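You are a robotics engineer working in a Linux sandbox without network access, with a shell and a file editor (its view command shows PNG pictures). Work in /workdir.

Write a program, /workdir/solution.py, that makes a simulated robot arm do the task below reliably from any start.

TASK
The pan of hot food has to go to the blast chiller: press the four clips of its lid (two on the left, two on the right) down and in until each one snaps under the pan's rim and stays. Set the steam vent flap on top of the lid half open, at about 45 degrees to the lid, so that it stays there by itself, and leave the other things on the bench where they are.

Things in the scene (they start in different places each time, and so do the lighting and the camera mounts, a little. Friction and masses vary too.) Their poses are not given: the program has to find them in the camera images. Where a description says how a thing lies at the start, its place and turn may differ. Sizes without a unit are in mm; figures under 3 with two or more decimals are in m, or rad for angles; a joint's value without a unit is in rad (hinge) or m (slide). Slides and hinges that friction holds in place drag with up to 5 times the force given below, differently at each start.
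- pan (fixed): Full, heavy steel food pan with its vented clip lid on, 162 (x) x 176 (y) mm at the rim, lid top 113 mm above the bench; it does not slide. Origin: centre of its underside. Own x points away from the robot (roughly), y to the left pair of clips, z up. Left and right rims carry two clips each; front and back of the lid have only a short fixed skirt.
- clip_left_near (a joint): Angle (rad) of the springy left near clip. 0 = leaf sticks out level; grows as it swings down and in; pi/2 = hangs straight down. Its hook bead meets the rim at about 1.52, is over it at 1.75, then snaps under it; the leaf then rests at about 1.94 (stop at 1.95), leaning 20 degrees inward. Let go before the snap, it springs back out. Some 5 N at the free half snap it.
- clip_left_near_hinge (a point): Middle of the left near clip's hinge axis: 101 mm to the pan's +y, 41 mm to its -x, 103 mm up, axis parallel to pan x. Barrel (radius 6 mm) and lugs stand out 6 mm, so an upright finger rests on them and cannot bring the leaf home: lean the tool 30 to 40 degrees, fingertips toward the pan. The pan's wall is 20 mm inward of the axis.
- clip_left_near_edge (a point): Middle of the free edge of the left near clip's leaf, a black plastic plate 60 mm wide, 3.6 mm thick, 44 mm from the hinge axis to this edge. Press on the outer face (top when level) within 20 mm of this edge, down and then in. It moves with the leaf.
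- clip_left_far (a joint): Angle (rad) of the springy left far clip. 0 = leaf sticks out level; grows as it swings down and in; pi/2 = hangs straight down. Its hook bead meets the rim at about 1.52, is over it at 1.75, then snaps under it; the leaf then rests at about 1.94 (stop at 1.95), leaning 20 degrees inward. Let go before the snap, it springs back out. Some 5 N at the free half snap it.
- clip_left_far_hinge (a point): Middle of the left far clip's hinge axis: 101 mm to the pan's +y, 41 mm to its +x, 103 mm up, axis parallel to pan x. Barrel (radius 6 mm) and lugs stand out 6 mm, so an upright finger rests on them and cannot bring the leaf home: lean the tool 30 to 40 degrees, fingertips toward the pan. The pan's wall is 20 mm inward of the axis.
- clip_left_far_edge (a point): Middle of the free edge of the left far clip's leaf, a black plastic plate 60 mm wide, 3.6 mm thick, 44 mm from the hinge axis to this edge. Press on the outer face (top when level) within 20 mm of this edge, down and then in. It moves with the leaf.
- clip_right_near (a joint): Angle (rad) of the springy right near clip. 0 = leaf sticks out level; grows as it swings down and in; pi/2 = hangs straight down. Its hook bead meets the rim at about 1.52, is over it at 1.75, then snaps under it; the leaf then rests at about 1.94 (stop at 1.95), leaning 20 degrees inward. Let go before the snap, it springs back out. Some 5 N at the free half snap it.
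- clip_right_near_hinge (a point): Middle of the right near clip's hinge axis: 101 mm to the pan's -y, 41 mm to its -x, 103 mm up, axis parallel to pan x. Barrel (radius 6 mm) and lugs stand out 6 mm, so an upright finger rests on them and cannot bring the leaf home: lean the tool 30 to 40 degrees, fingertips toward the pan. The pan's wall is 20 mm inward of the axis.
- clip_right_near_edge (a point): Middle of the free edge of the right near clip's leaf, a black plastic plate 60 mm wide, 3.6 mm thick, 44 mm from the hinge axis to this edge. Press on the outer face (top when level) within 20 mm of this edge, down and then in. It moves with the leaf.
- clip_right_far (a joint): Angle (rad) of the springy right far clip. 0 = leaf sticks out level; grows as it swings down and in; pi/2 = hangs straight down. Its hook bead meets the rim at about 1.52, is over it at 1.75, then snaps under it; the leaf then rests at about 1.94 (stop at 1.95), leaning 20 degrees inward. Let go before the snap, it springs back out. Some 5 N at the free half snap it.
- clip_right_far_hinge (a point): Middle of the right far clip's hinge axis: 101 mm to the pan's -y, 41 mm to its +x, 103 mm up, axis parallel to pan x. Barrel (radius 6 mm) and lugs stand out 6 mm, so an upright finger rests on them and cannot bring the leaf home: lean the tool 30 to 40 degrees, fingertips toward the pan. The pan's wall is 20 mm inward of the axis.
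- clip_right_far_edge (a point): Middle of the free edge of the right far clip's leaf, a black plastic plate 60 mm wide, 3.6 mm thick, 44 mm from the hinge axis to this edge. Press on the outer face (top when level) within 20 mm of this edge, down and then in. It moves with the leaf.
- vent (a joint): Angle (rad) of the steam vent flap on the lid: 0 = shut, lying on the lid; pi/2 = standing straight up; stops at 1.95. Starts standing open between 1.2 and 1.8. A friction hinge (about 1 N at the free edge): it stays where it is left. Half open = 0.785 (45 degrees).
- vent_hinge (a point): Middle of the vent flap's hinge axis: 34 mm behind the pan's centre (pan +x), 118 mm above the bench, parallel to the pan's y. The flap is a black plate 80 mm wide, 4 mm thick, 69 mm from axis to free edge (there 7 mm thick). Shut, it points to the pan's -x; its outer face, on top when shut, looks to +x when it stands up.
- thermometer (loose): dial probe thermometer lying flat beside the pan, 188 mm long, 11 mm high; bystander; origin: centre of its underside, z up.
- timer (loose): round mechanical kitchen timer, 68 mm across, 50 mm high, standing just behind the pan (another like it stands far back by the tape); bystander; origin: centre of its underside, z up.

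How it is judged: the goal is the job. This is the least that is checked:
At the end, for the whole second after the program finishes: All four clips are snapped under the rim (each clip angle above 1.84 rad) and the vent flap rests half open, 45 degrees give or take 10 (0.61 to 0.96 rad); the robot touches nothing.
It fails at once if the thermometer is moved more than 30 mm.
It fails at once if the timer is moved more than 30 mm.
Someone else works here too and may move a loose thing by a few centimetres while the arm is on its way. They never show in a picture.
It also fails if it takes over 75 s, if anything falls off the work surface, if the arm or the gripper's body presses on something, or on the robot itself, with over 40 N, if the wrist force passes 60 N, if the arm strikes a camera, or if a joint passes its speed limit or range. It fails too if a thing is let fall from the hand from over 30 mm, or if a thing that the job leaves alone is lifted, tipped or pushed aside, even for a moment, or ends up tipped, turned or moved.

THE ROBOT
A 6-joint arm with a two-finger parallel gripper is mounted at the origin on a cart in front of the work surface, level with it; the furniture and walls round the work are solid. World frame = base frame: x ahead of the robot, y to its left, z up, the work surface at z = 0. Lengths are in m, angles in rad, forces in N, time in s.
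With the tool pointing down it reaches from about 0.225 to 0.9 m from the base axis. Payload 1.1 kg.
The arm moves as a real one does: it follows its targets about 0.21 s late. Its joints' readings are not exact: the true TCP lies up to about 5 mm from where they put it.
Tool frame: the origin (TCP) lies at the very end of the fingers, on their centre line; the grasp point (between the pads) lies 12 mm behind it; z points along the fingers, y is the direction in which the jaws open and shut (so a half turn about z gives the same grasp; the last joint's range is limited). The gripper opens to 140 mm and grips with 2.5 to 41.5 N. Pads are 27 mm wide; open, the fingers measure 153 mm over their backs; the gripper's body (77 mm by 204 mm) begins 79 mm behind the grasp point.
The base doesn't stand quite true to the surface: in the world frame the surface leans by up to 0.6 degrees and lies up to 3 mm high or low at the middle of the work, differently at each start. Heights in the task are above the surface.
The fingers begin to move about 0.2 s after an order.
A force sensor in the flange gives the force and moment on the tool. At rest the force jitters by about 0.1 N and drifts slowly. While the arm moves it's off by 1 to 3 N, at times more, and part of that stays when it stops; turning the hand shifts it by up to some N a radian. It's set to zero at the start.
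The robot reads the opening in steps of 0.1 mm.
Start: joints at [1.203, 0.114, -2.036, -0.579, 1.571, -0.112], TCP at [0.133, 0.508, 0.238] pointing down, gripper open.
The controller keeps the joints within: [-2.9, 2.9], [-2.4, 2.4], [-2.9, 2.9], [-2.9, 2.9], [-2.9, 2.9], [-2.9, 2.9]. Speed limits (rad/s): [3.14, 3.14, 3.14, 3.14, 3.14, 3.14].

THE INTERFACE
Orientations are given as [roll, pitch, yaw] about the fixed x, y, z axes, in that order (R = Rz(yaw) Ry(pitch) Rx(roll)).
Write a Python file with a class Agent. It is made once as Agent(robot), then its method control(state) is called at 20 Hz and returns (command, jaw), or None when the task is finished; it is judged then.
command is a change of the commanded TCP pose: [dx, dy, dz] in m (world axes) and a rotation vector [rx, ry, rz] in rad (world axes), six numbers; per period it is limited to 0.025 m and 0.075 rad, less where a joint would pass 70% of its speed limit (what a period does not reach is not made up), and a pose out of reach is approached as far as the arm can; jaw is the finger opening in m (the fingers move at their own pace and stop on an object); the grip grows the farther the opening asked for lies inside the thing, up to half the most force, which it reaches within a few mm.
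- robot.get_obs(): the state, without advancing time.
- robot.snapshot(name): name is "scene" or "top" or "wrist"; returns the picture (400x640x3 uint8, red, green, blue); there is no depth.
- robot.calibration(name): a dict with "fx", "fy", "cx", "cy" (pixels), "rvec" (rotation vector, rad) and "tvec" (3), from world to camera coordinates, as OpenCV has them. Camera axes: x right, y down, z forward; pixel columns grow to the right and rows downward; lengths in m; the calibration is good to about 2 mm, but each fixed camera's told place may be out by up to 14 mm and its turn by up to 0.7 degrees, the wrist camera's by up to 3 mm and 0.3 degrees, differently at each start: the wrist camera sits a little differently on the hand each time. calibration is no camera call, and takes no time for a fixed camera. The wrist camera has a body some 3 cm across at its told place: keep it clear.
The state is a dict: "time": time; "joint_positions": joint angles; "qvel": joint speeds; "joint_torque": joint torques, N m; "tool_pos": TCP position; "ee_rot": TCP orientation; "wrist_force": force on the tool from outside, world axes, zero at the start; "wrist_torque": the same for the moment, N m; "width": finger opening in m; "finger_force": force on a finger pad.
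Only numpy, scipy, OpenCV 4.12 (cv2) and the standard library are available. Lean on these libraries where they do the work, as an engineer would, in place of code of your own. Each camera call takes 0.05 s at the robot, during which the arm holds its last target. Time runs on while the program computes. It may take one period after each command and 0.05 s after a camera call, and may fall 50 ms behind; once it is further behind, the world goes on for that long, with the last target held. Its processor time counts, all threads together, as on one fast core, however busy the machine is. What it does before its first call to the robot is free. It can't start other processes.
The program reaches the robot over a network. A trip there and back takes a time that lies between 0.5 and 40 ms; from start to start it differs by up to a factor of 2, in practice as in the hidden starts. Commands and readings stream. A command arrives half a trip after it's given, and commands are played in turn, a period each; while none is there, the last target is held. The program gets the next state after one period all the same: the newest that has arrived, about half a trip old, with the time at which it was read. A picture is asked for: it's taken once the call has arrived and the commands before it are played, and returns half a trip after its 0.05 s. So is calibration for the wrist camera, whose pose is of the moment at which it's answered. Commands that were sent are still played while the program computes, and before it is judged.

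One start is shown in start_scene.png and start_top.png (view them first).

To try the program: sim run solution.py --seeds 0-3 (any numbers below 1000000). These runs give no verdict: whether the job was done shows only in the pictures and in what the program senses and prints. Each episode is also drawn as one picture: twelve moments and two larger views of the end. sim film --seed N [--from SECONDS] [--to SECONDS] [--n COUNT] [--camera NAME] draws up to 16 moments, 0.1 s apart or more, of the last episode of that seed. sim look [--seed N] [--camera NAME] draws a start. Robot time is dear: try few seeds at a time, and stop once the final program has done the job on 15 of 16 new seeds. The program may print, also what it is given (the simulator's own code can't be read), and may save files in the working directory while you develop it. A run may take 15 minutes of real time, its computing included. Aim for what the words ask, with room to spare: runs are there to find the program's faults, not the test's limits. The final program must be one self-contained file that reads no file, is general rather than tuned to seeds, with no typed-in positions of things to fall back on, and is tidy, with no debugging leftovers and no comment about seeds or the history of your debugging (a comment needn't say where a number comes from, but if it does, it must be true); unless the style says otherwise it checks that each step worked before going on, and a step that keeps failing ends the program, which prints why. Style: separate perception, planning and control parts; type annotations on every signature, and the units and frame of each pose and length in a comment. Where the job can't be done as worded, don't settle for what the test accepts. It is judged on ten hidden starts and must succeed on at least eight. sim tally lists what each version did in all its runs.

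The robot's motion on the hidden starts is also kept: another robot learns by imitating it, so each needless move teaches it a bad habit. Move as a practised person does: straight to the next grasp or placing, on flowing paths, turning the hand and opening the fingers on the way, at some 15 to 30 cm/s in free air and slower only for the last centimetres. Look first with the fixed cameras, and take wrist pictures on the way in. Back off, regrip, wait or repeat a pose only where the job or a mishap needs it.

View /workdir/start_scene.png

View /workdir/start_top.png

```bash
cd /workdir; ls -la; sim --help; sim run --help; sim look --help; sim film --help; python -V; nproc
```

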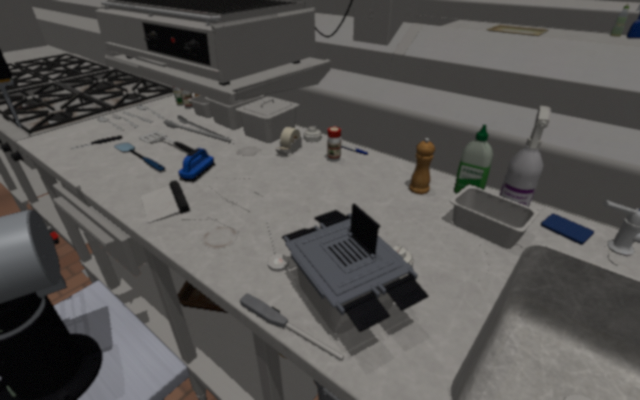

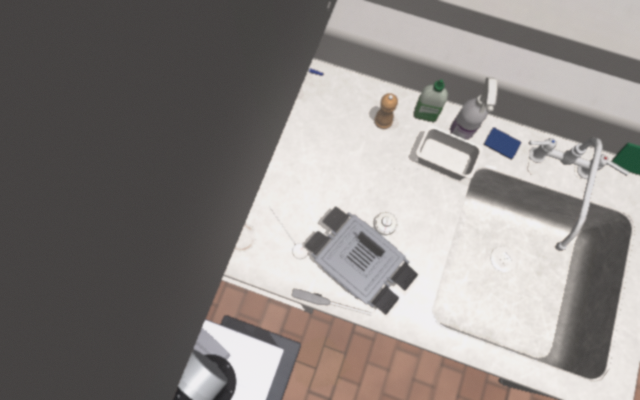

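```text
total 588
drwxr-xr-x  3 agent agent   4096 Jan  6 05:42 .
drwxr-xr-x 23 root  root    4096 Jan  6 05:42 ..
drwxr-xr-x  2 agent agent   4096 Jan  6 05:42 pics
-rw-r--r--  1 agent agent 291498 Jan  1  1970 start_scene.png
-rw-r--r--  1 agent agent 293557 Jan  1  1970 start_top.png
usage: sim [-h] {run,look,film,tally} ...

positional arguments:
  {run,look,film,tally}

options:
  -h, --help            show this help message and exit
usage: sim run [-h] [--seeds SEEDS] [--film] program

positional arguments:
  program

options:
  -h, --help     show this help message and exit
  --seeds SEEDS
  --film
usage: sim look [-h] [--seed SEED] [--camera CAMERA]

options:
  -h, --help       show this help message and exit
  --seed SEED
  --camera CAMERA
usage: sim film [-h] [--seed SEED] [--from START] [--to STOP] [--n N]
                [--camera CAMERA]

options:
  -h, --help       show this help message and exit
  --seed SEED
  --from START
  --to STOP
  --n N
  --camera CAMERA
Python 3.13.15
4
```

```bash
cd /workdir; for s in 1 2 3 4 5 6; do sim look --seed $s --camera top; sim look --seed $s --camera scene; done; sim look --seed 1 --camera wrist; ls pics; python -c "import cv2, scipy, numpy; print(cv2.__version__, scipy.__version__)"; python -c "import matplotlib"
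```

```text
picture: /workdir/pics/look_1.png
picture: /workdir/pics/look_2.png
picture: /workdir/pics/look_3.png
picture: /workdir/pics/look_4.png
picture: /workdir/pics/look_5.png
picture: /workdir/pics/look_6.png
picture: /workdir/pics/look_7.png
picture: /workdir/pics/look_8.png
picture: /workdir/pics/look_9.png
picture: /workdir/pics/look_10.png
picture: /workdir/pics/look_11.png
picture: /workdir/pics/look_12.png
picture: /workdir/pics/look_13.png
look_1.png
look_10.png
look_11.png
look_12.png
look_13.png
look_2.png
look_3.png
look_4.png
look_5.png
look_6.png
look_7.png
look_8.png
look_9.png
4.12.0 1.16.1
Traceback (most recent call last):
  File "<string>", line 1, in <module>
    import matplotlib
ModuleNotFoundError: No module named 'matplotlib'
```

```bash
cd /workdir; python -c "
import cv2,numpy as np
im=[cv2.imread(f'pics/look_{i}.png') for i in range(1,14)]
print(im[0].shape)
cv2.imwrite('m1.png',np.vstack([np.hstack(im[0:6:2]),np.hstack(im[1:6:2]),np.hstack(im[6:12:2]),np.hstack(im[7:12:2])]))
"
```

View /workdir/m1.png

View /workdir/pics/look_13.png

```text
(400, 640, 3)
```

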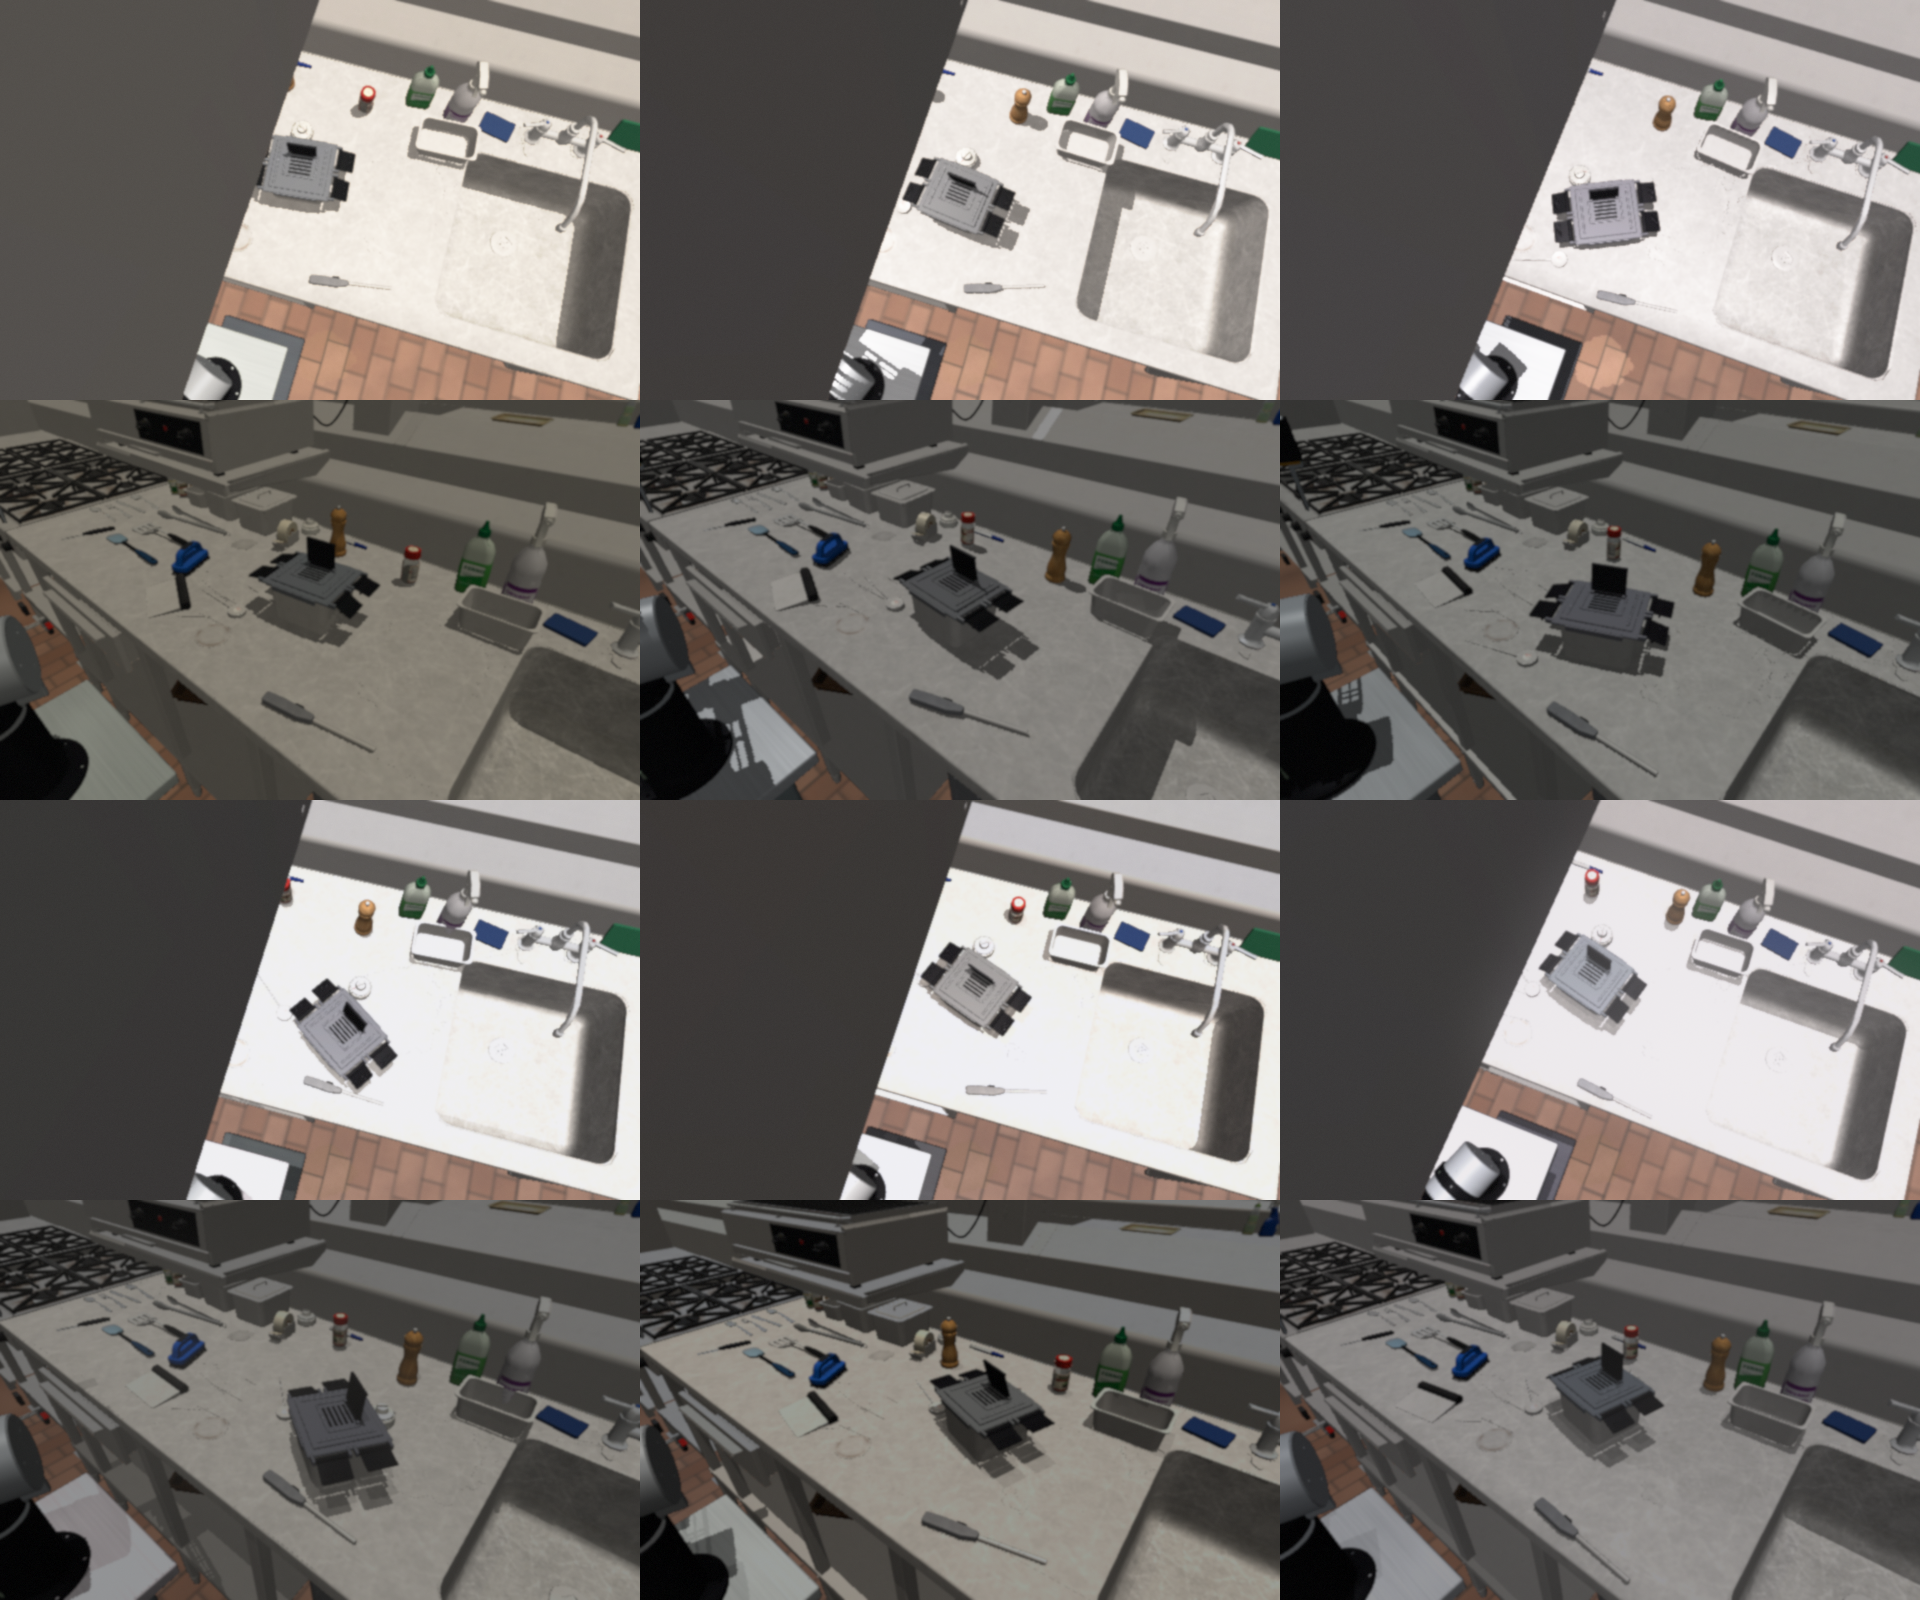

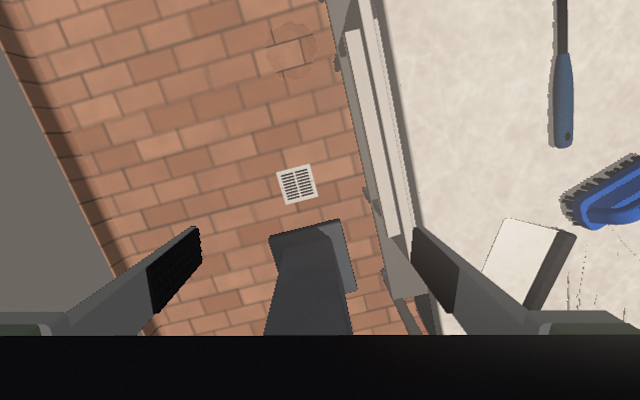

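```bash
cd /workdir; mkdir -p d; cat > probe.py <<'E'
import numpy as np, pickle, time, os
class Agent:
    def __init__(s, robot):
        s.r=robot
    def control(s, st):
        d={'st':st}
        for c in ('top','scene','wrist'):
            d[c]=(s.r.snapshot(c), s.r.calibration(c))
            print(c,d[c][1])
        print(st)
        pickle.dump(d,open(f'd/p_{time.time_ns()}.pkl','wb'))
        return None
E
sim run probe.py --seeds 0-1; ls d
```

```text
seed 0: ran (1.47 s)
  peaks (forces smoothed over 0.04 s; joint_speed as a share of its limit): {'wrist_N': 0.01, 'joint_speed': 0.0}
  printed:
    top {'fx': 485.1158565394308, 'fy': 485.1158565394308, 'cx': 317.6523434473423, 'cy': 202.62310836878595, 'rvec': array([ 2.33947097, -1.71284605,  0.23840129]), 'tvec': array([-0.27588462,  0.52138137,  1.28905312])}
    scene {'fx': 376.8679662201707, 'fy': 376.8679662201707, 'cx': 318.8411314842715, 'cy': 197.74884523588483, 'rvec': array([ 1.99764355, -0.979761  ,  0.45814532]), 'tvec': array([-0.44509167,  0.28868706,  0.6296773 ])}
    wrist {'fx': 277.0251698641513, 'fy': 277.0251698641513, 'cx': 315.7943869367491, 'cy': 201.2704505182961, 'rvec': array([-2.86428697,  0.36842781,  0.04878017]), 'tvec': array([-0.00415589,  0.47379343,  0.54931054])}
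    {'time': 0.0, 'joint_positions': array([ 1.20299293,  0.11381281, -2.03696763, -0.57775544,  1.57080408,
           -0.11202011]), 'qvel': array([ 0.00078854, -0.00070447, -0.00180733, -0.00033247, -0.00107551,
           -0.00010242]), 'joint_torque': array([ 2.71144078e-02, -1.46301382e+01,  1.02446384e+01, -2.19448546e+00,
           -1.42507510e-02,  1.91613217e-02]), 'tool_pos': array([0.13255149, 0.50718885, 0.23772393]), 'ee_rot': array([-3.14133582e+00,  2.21384732e-03,  1.31501331e+00]), 'wrist_force': array([0., 0., 0.]), 'wrist_torque': array([-8.21015035e-05, -1.15519438e-03,  6.98789097e-04]), 'finger_force': 0.0, 'width': 0.13968}
seed 1: ran (1.46 s)
  peaks (forces smoothed over 0.04 s; joint_speed as a share of its limit): {'wrist_N': 0.02, 'joint_speed': 0.0}
  printed:
    top {'fx': 485.1158565394308, 'fy': 485.1158565394308, 'cx': 317.6523434473423, 'cy': 202.62310836878595, 'rvec': array([ 2.34114197, -1.7501877 ,  0.20255638]), 'tvec': array([-0.25819729,  0.48422992,  1.29630397])}
    scene {'fx': 376.8679662201707, 'fy': 376.8679662201707, 'cx': 318.8411314842715, 'cy': 197.74884523588483, 'rvec': array([ 2.0142148 , -0.95625693,  0.48102825]), 'tvec': array([-0.45436856,  0.29436136,  0.59825755])}
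    wrist {'fx': 277.0251698641513, 'fy': 277.0251698641513, 'cx': 315.7943869367491, 'cy': 201.2704505182961, 'rvec': array([-2.86428014,  0.36841742,  0.0487868 ]), 'tvec': array([-0.00415796,  0.47378791,  0.54930868])}
    {'time': 0.0, 'joint_positions': array([ 1.2030082 ,  0.11382175, -2.0369876 , -0.57776325,  1.57081036,
           -0.11199533]), 'qvel': array([-1.55389293e-04,  1.65808597e-04, -1.66684566e-03, -3.70034110e-05,
            1.44840327e-03,  1.58614456e-03]), 'joint_torque': array([ -0.06298414, -14.55302082,  10.32187745,  -2.19472947,
             0.03377939,   0.04451689]), 'tool_pos': array([0.13253984, 0.50718481, 0.23771106]), 'ee_rot': array([-3.14132727e+00,  2.23411650e-03,  1.31500380e+00]), 'wrist_force': array([0., 0., 0.]), 'wrist_torque': array([0.01338936, 0.00892573, 0.00504526]), 'finger_force': 0.0, 'width': 0.13968}
2 run
p_1799214214643212345.pkl
p_1799214215747171756.pkl
```

```bash
cd /workdir; cat > a.py <<'E'
import pickle,glob,numpy as np,cv2
from scipy.spatial.transform import Rotation as Ro
np.set_printoptions(precision=4,suppress=True)
for i,f in enumerate(sorted(glob.glob('d/p_*'))):
    d=pickle.load(open(f,'rb'))
    for c in ('top','scene','wrist'):
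        k=d[c][1];R=Ro.from_rotvec(k['rvec']).as_matrix();C=-R.T@k['tvec'];print(c,C,R[2])
    T=Ro.from_euler('xyz',d['st']['ee_rot']).as_matrix()
    print(T);print(T.T@(C-d['st']['tool_pos']));print(T.T@R.T)
    cv2.imwrite(f'z{i}.png',np.hstack([cv2.resize(d['top'][0][[slice(180,340),slice(90,250)][i],[slice(280,440),slice(220,380)][i],::-1],None,fx=5,fy=5,interpolation=cv2.INTER_CUBIC),cv2.resize(cv2.convertScaleAbs(d['scene'][0][[slice(190,350),slice(110,270)][i],[slice(275,435),slice(235,395)][i],::-1],alpha=1.8),None,fx=5,fy=5,interpolation=cv2.INTER_CUBIC)]))
cv2.imwrite('z.png',np.vstack([cv2.imread('z0.png'),cv2.imread('z1.png')]))
E
python a.py
```

View /workdir/z.png

```text
top [ 0.2194 -0.2273  1.3718] [ 0.2347  0.0861 -0.9683]
scene [ 0.0478 -0.5573  0.5815] [ 0.6255  0.5235 -0.5785]
wrist [0.1556 0.5766 0.4117] [-0.0649 -0.2443 -0.9675]
[[ 0.253   0.9675 -0.0008]
 [ 0.9675 -0.253  -0.0021]
 [-0.0022 -0.0003 -1.    ]]
[ 0.0726  0.0047 -0.1742]
[[-0.0002 -0.9681 -0.2506]
 [ 1.      0.     -0.0008]
 [ 0.0007 -0.2506  0.9681]]
top [ 0.2184 -0.2281  1.382 ] [ 0.2656  0.09   -0.9599]
scene [ 0.0235 -0.5816  0.5824] [ 0.6214  0.529  -0.578 ]
wrist [0.1556 0.5766 0.4117] [-0.0649 -0.2443 -0.9675]
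[[ 0.253   0.9675 -0.0008]
 [ 0.9675 -0.253  -0.0021]
 [-0.0022 -0.0003 -1.    ]]
[ 0.0726  0.0047 -0.1742]
[[-0.0002 -0.9681 -0.2506]
 [ 1.     -0.     -0.0008]
 [ 0.0007 -0.2506  0.9681]]
```

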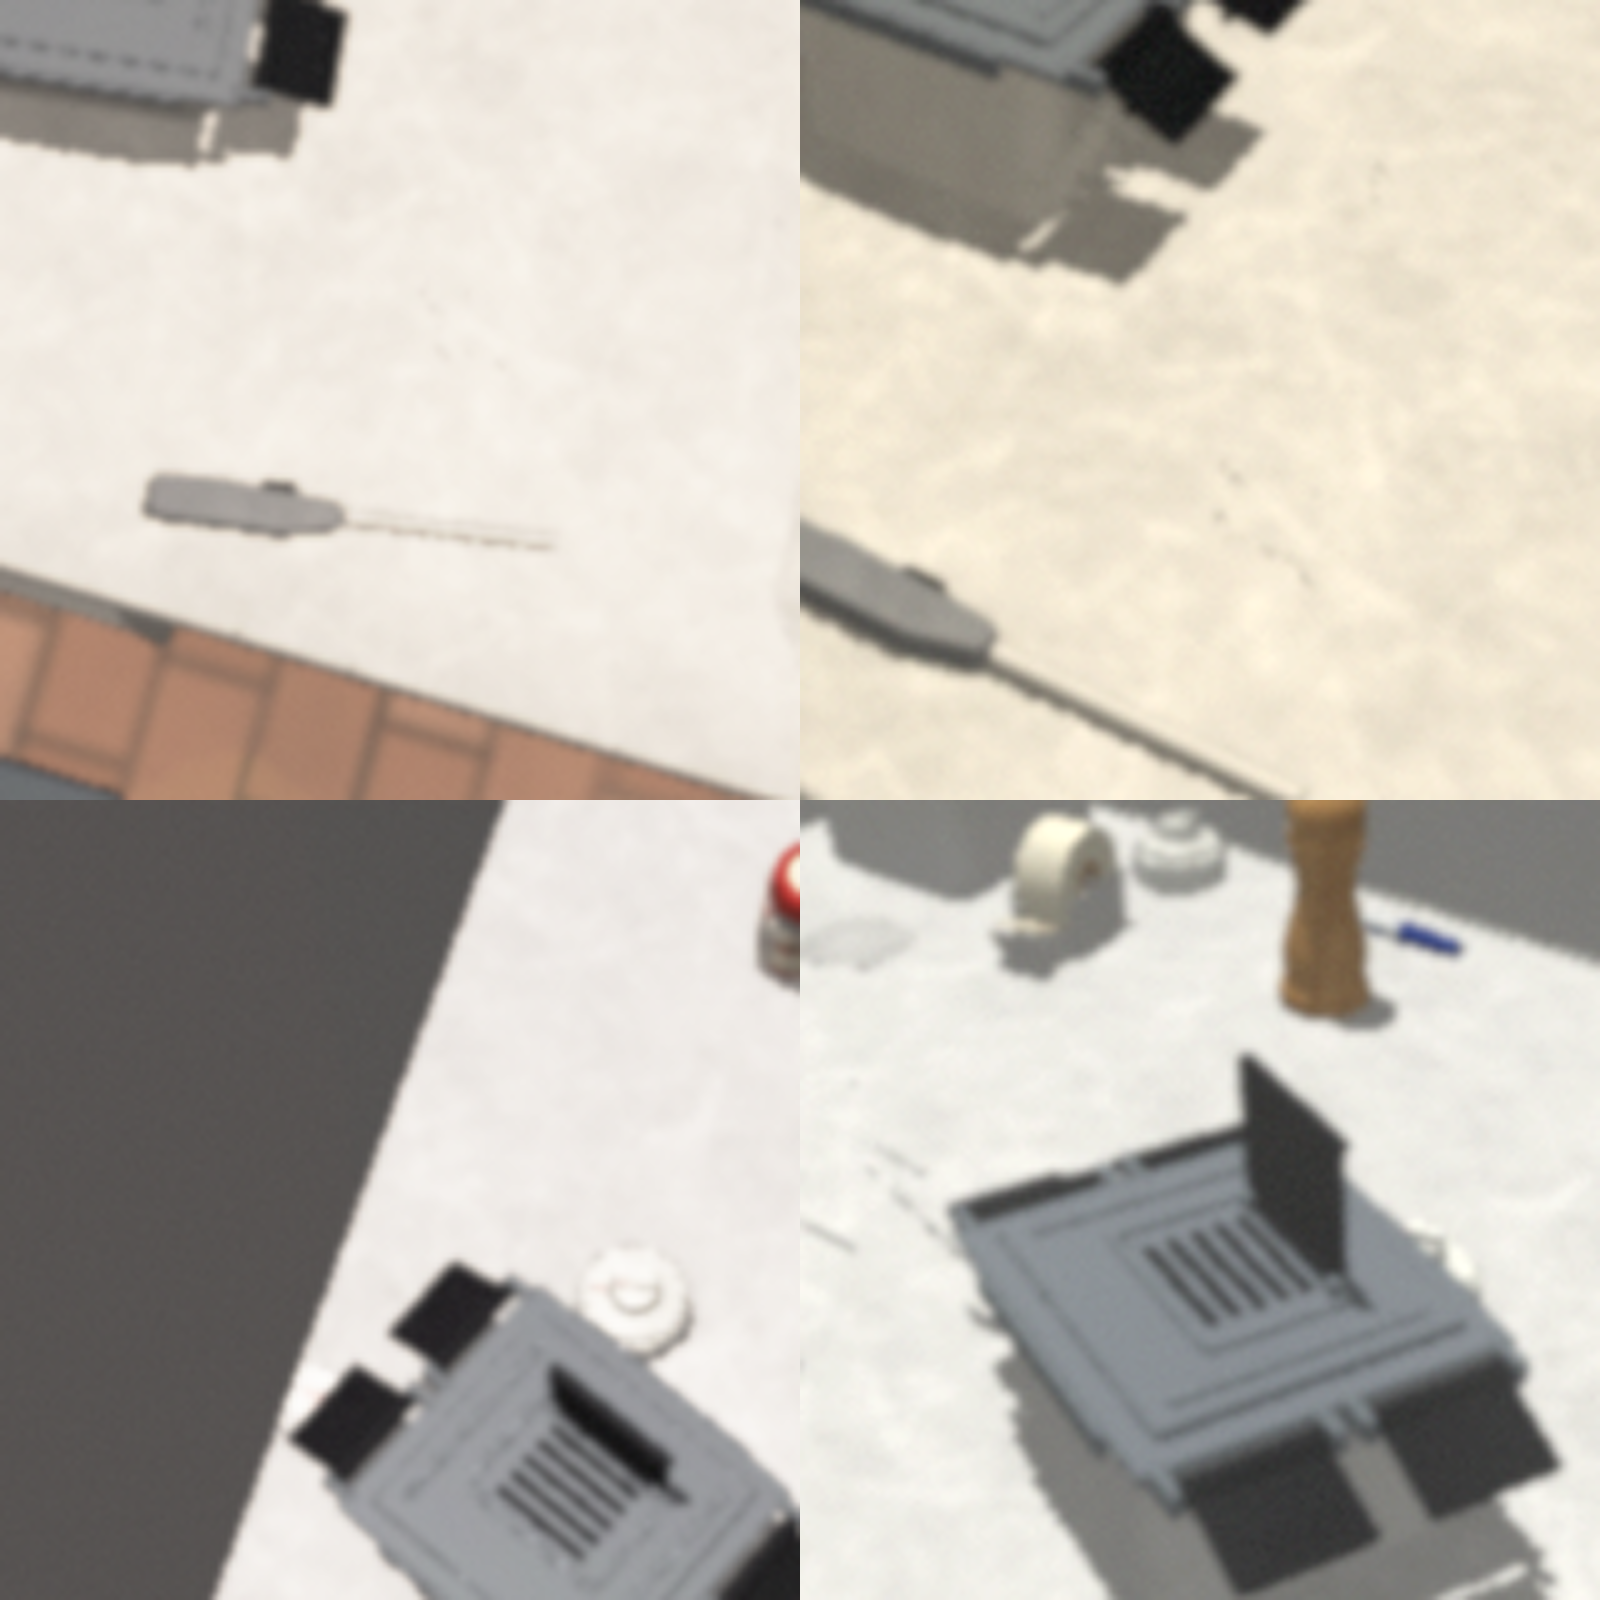

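```bash
cd /workdir; mkdir -p L; for s in $(seq 10 45); do for c in top scene; do f=$(sim look --seed $s --camera $c | awk '{print $2}'); mv $f L/${c}_$s.png; done; done; python -c "
import cv2,numpy as np
im=[cv2.imread(f'L/top_{i}.png')[50:340,190:490] for i in range(10,46)]
cv2.imwrite('m1.png',np.vstack([np.hstack(im[i:i+6]) for i in range(0,36,6)]))
im=[cv2.convertScaleAbs(cv2.imread(f'L/scene_{i}.png')[90:370,180:480],alpha=1.5) for i in range(10,46)]
cv2.imwrite('m2.png',np.vstack([np.hstack(im[i:i+6]) for i in range(0,36,6)]))
"
```

View /workdir/m1.png

View /workdir/m2.png

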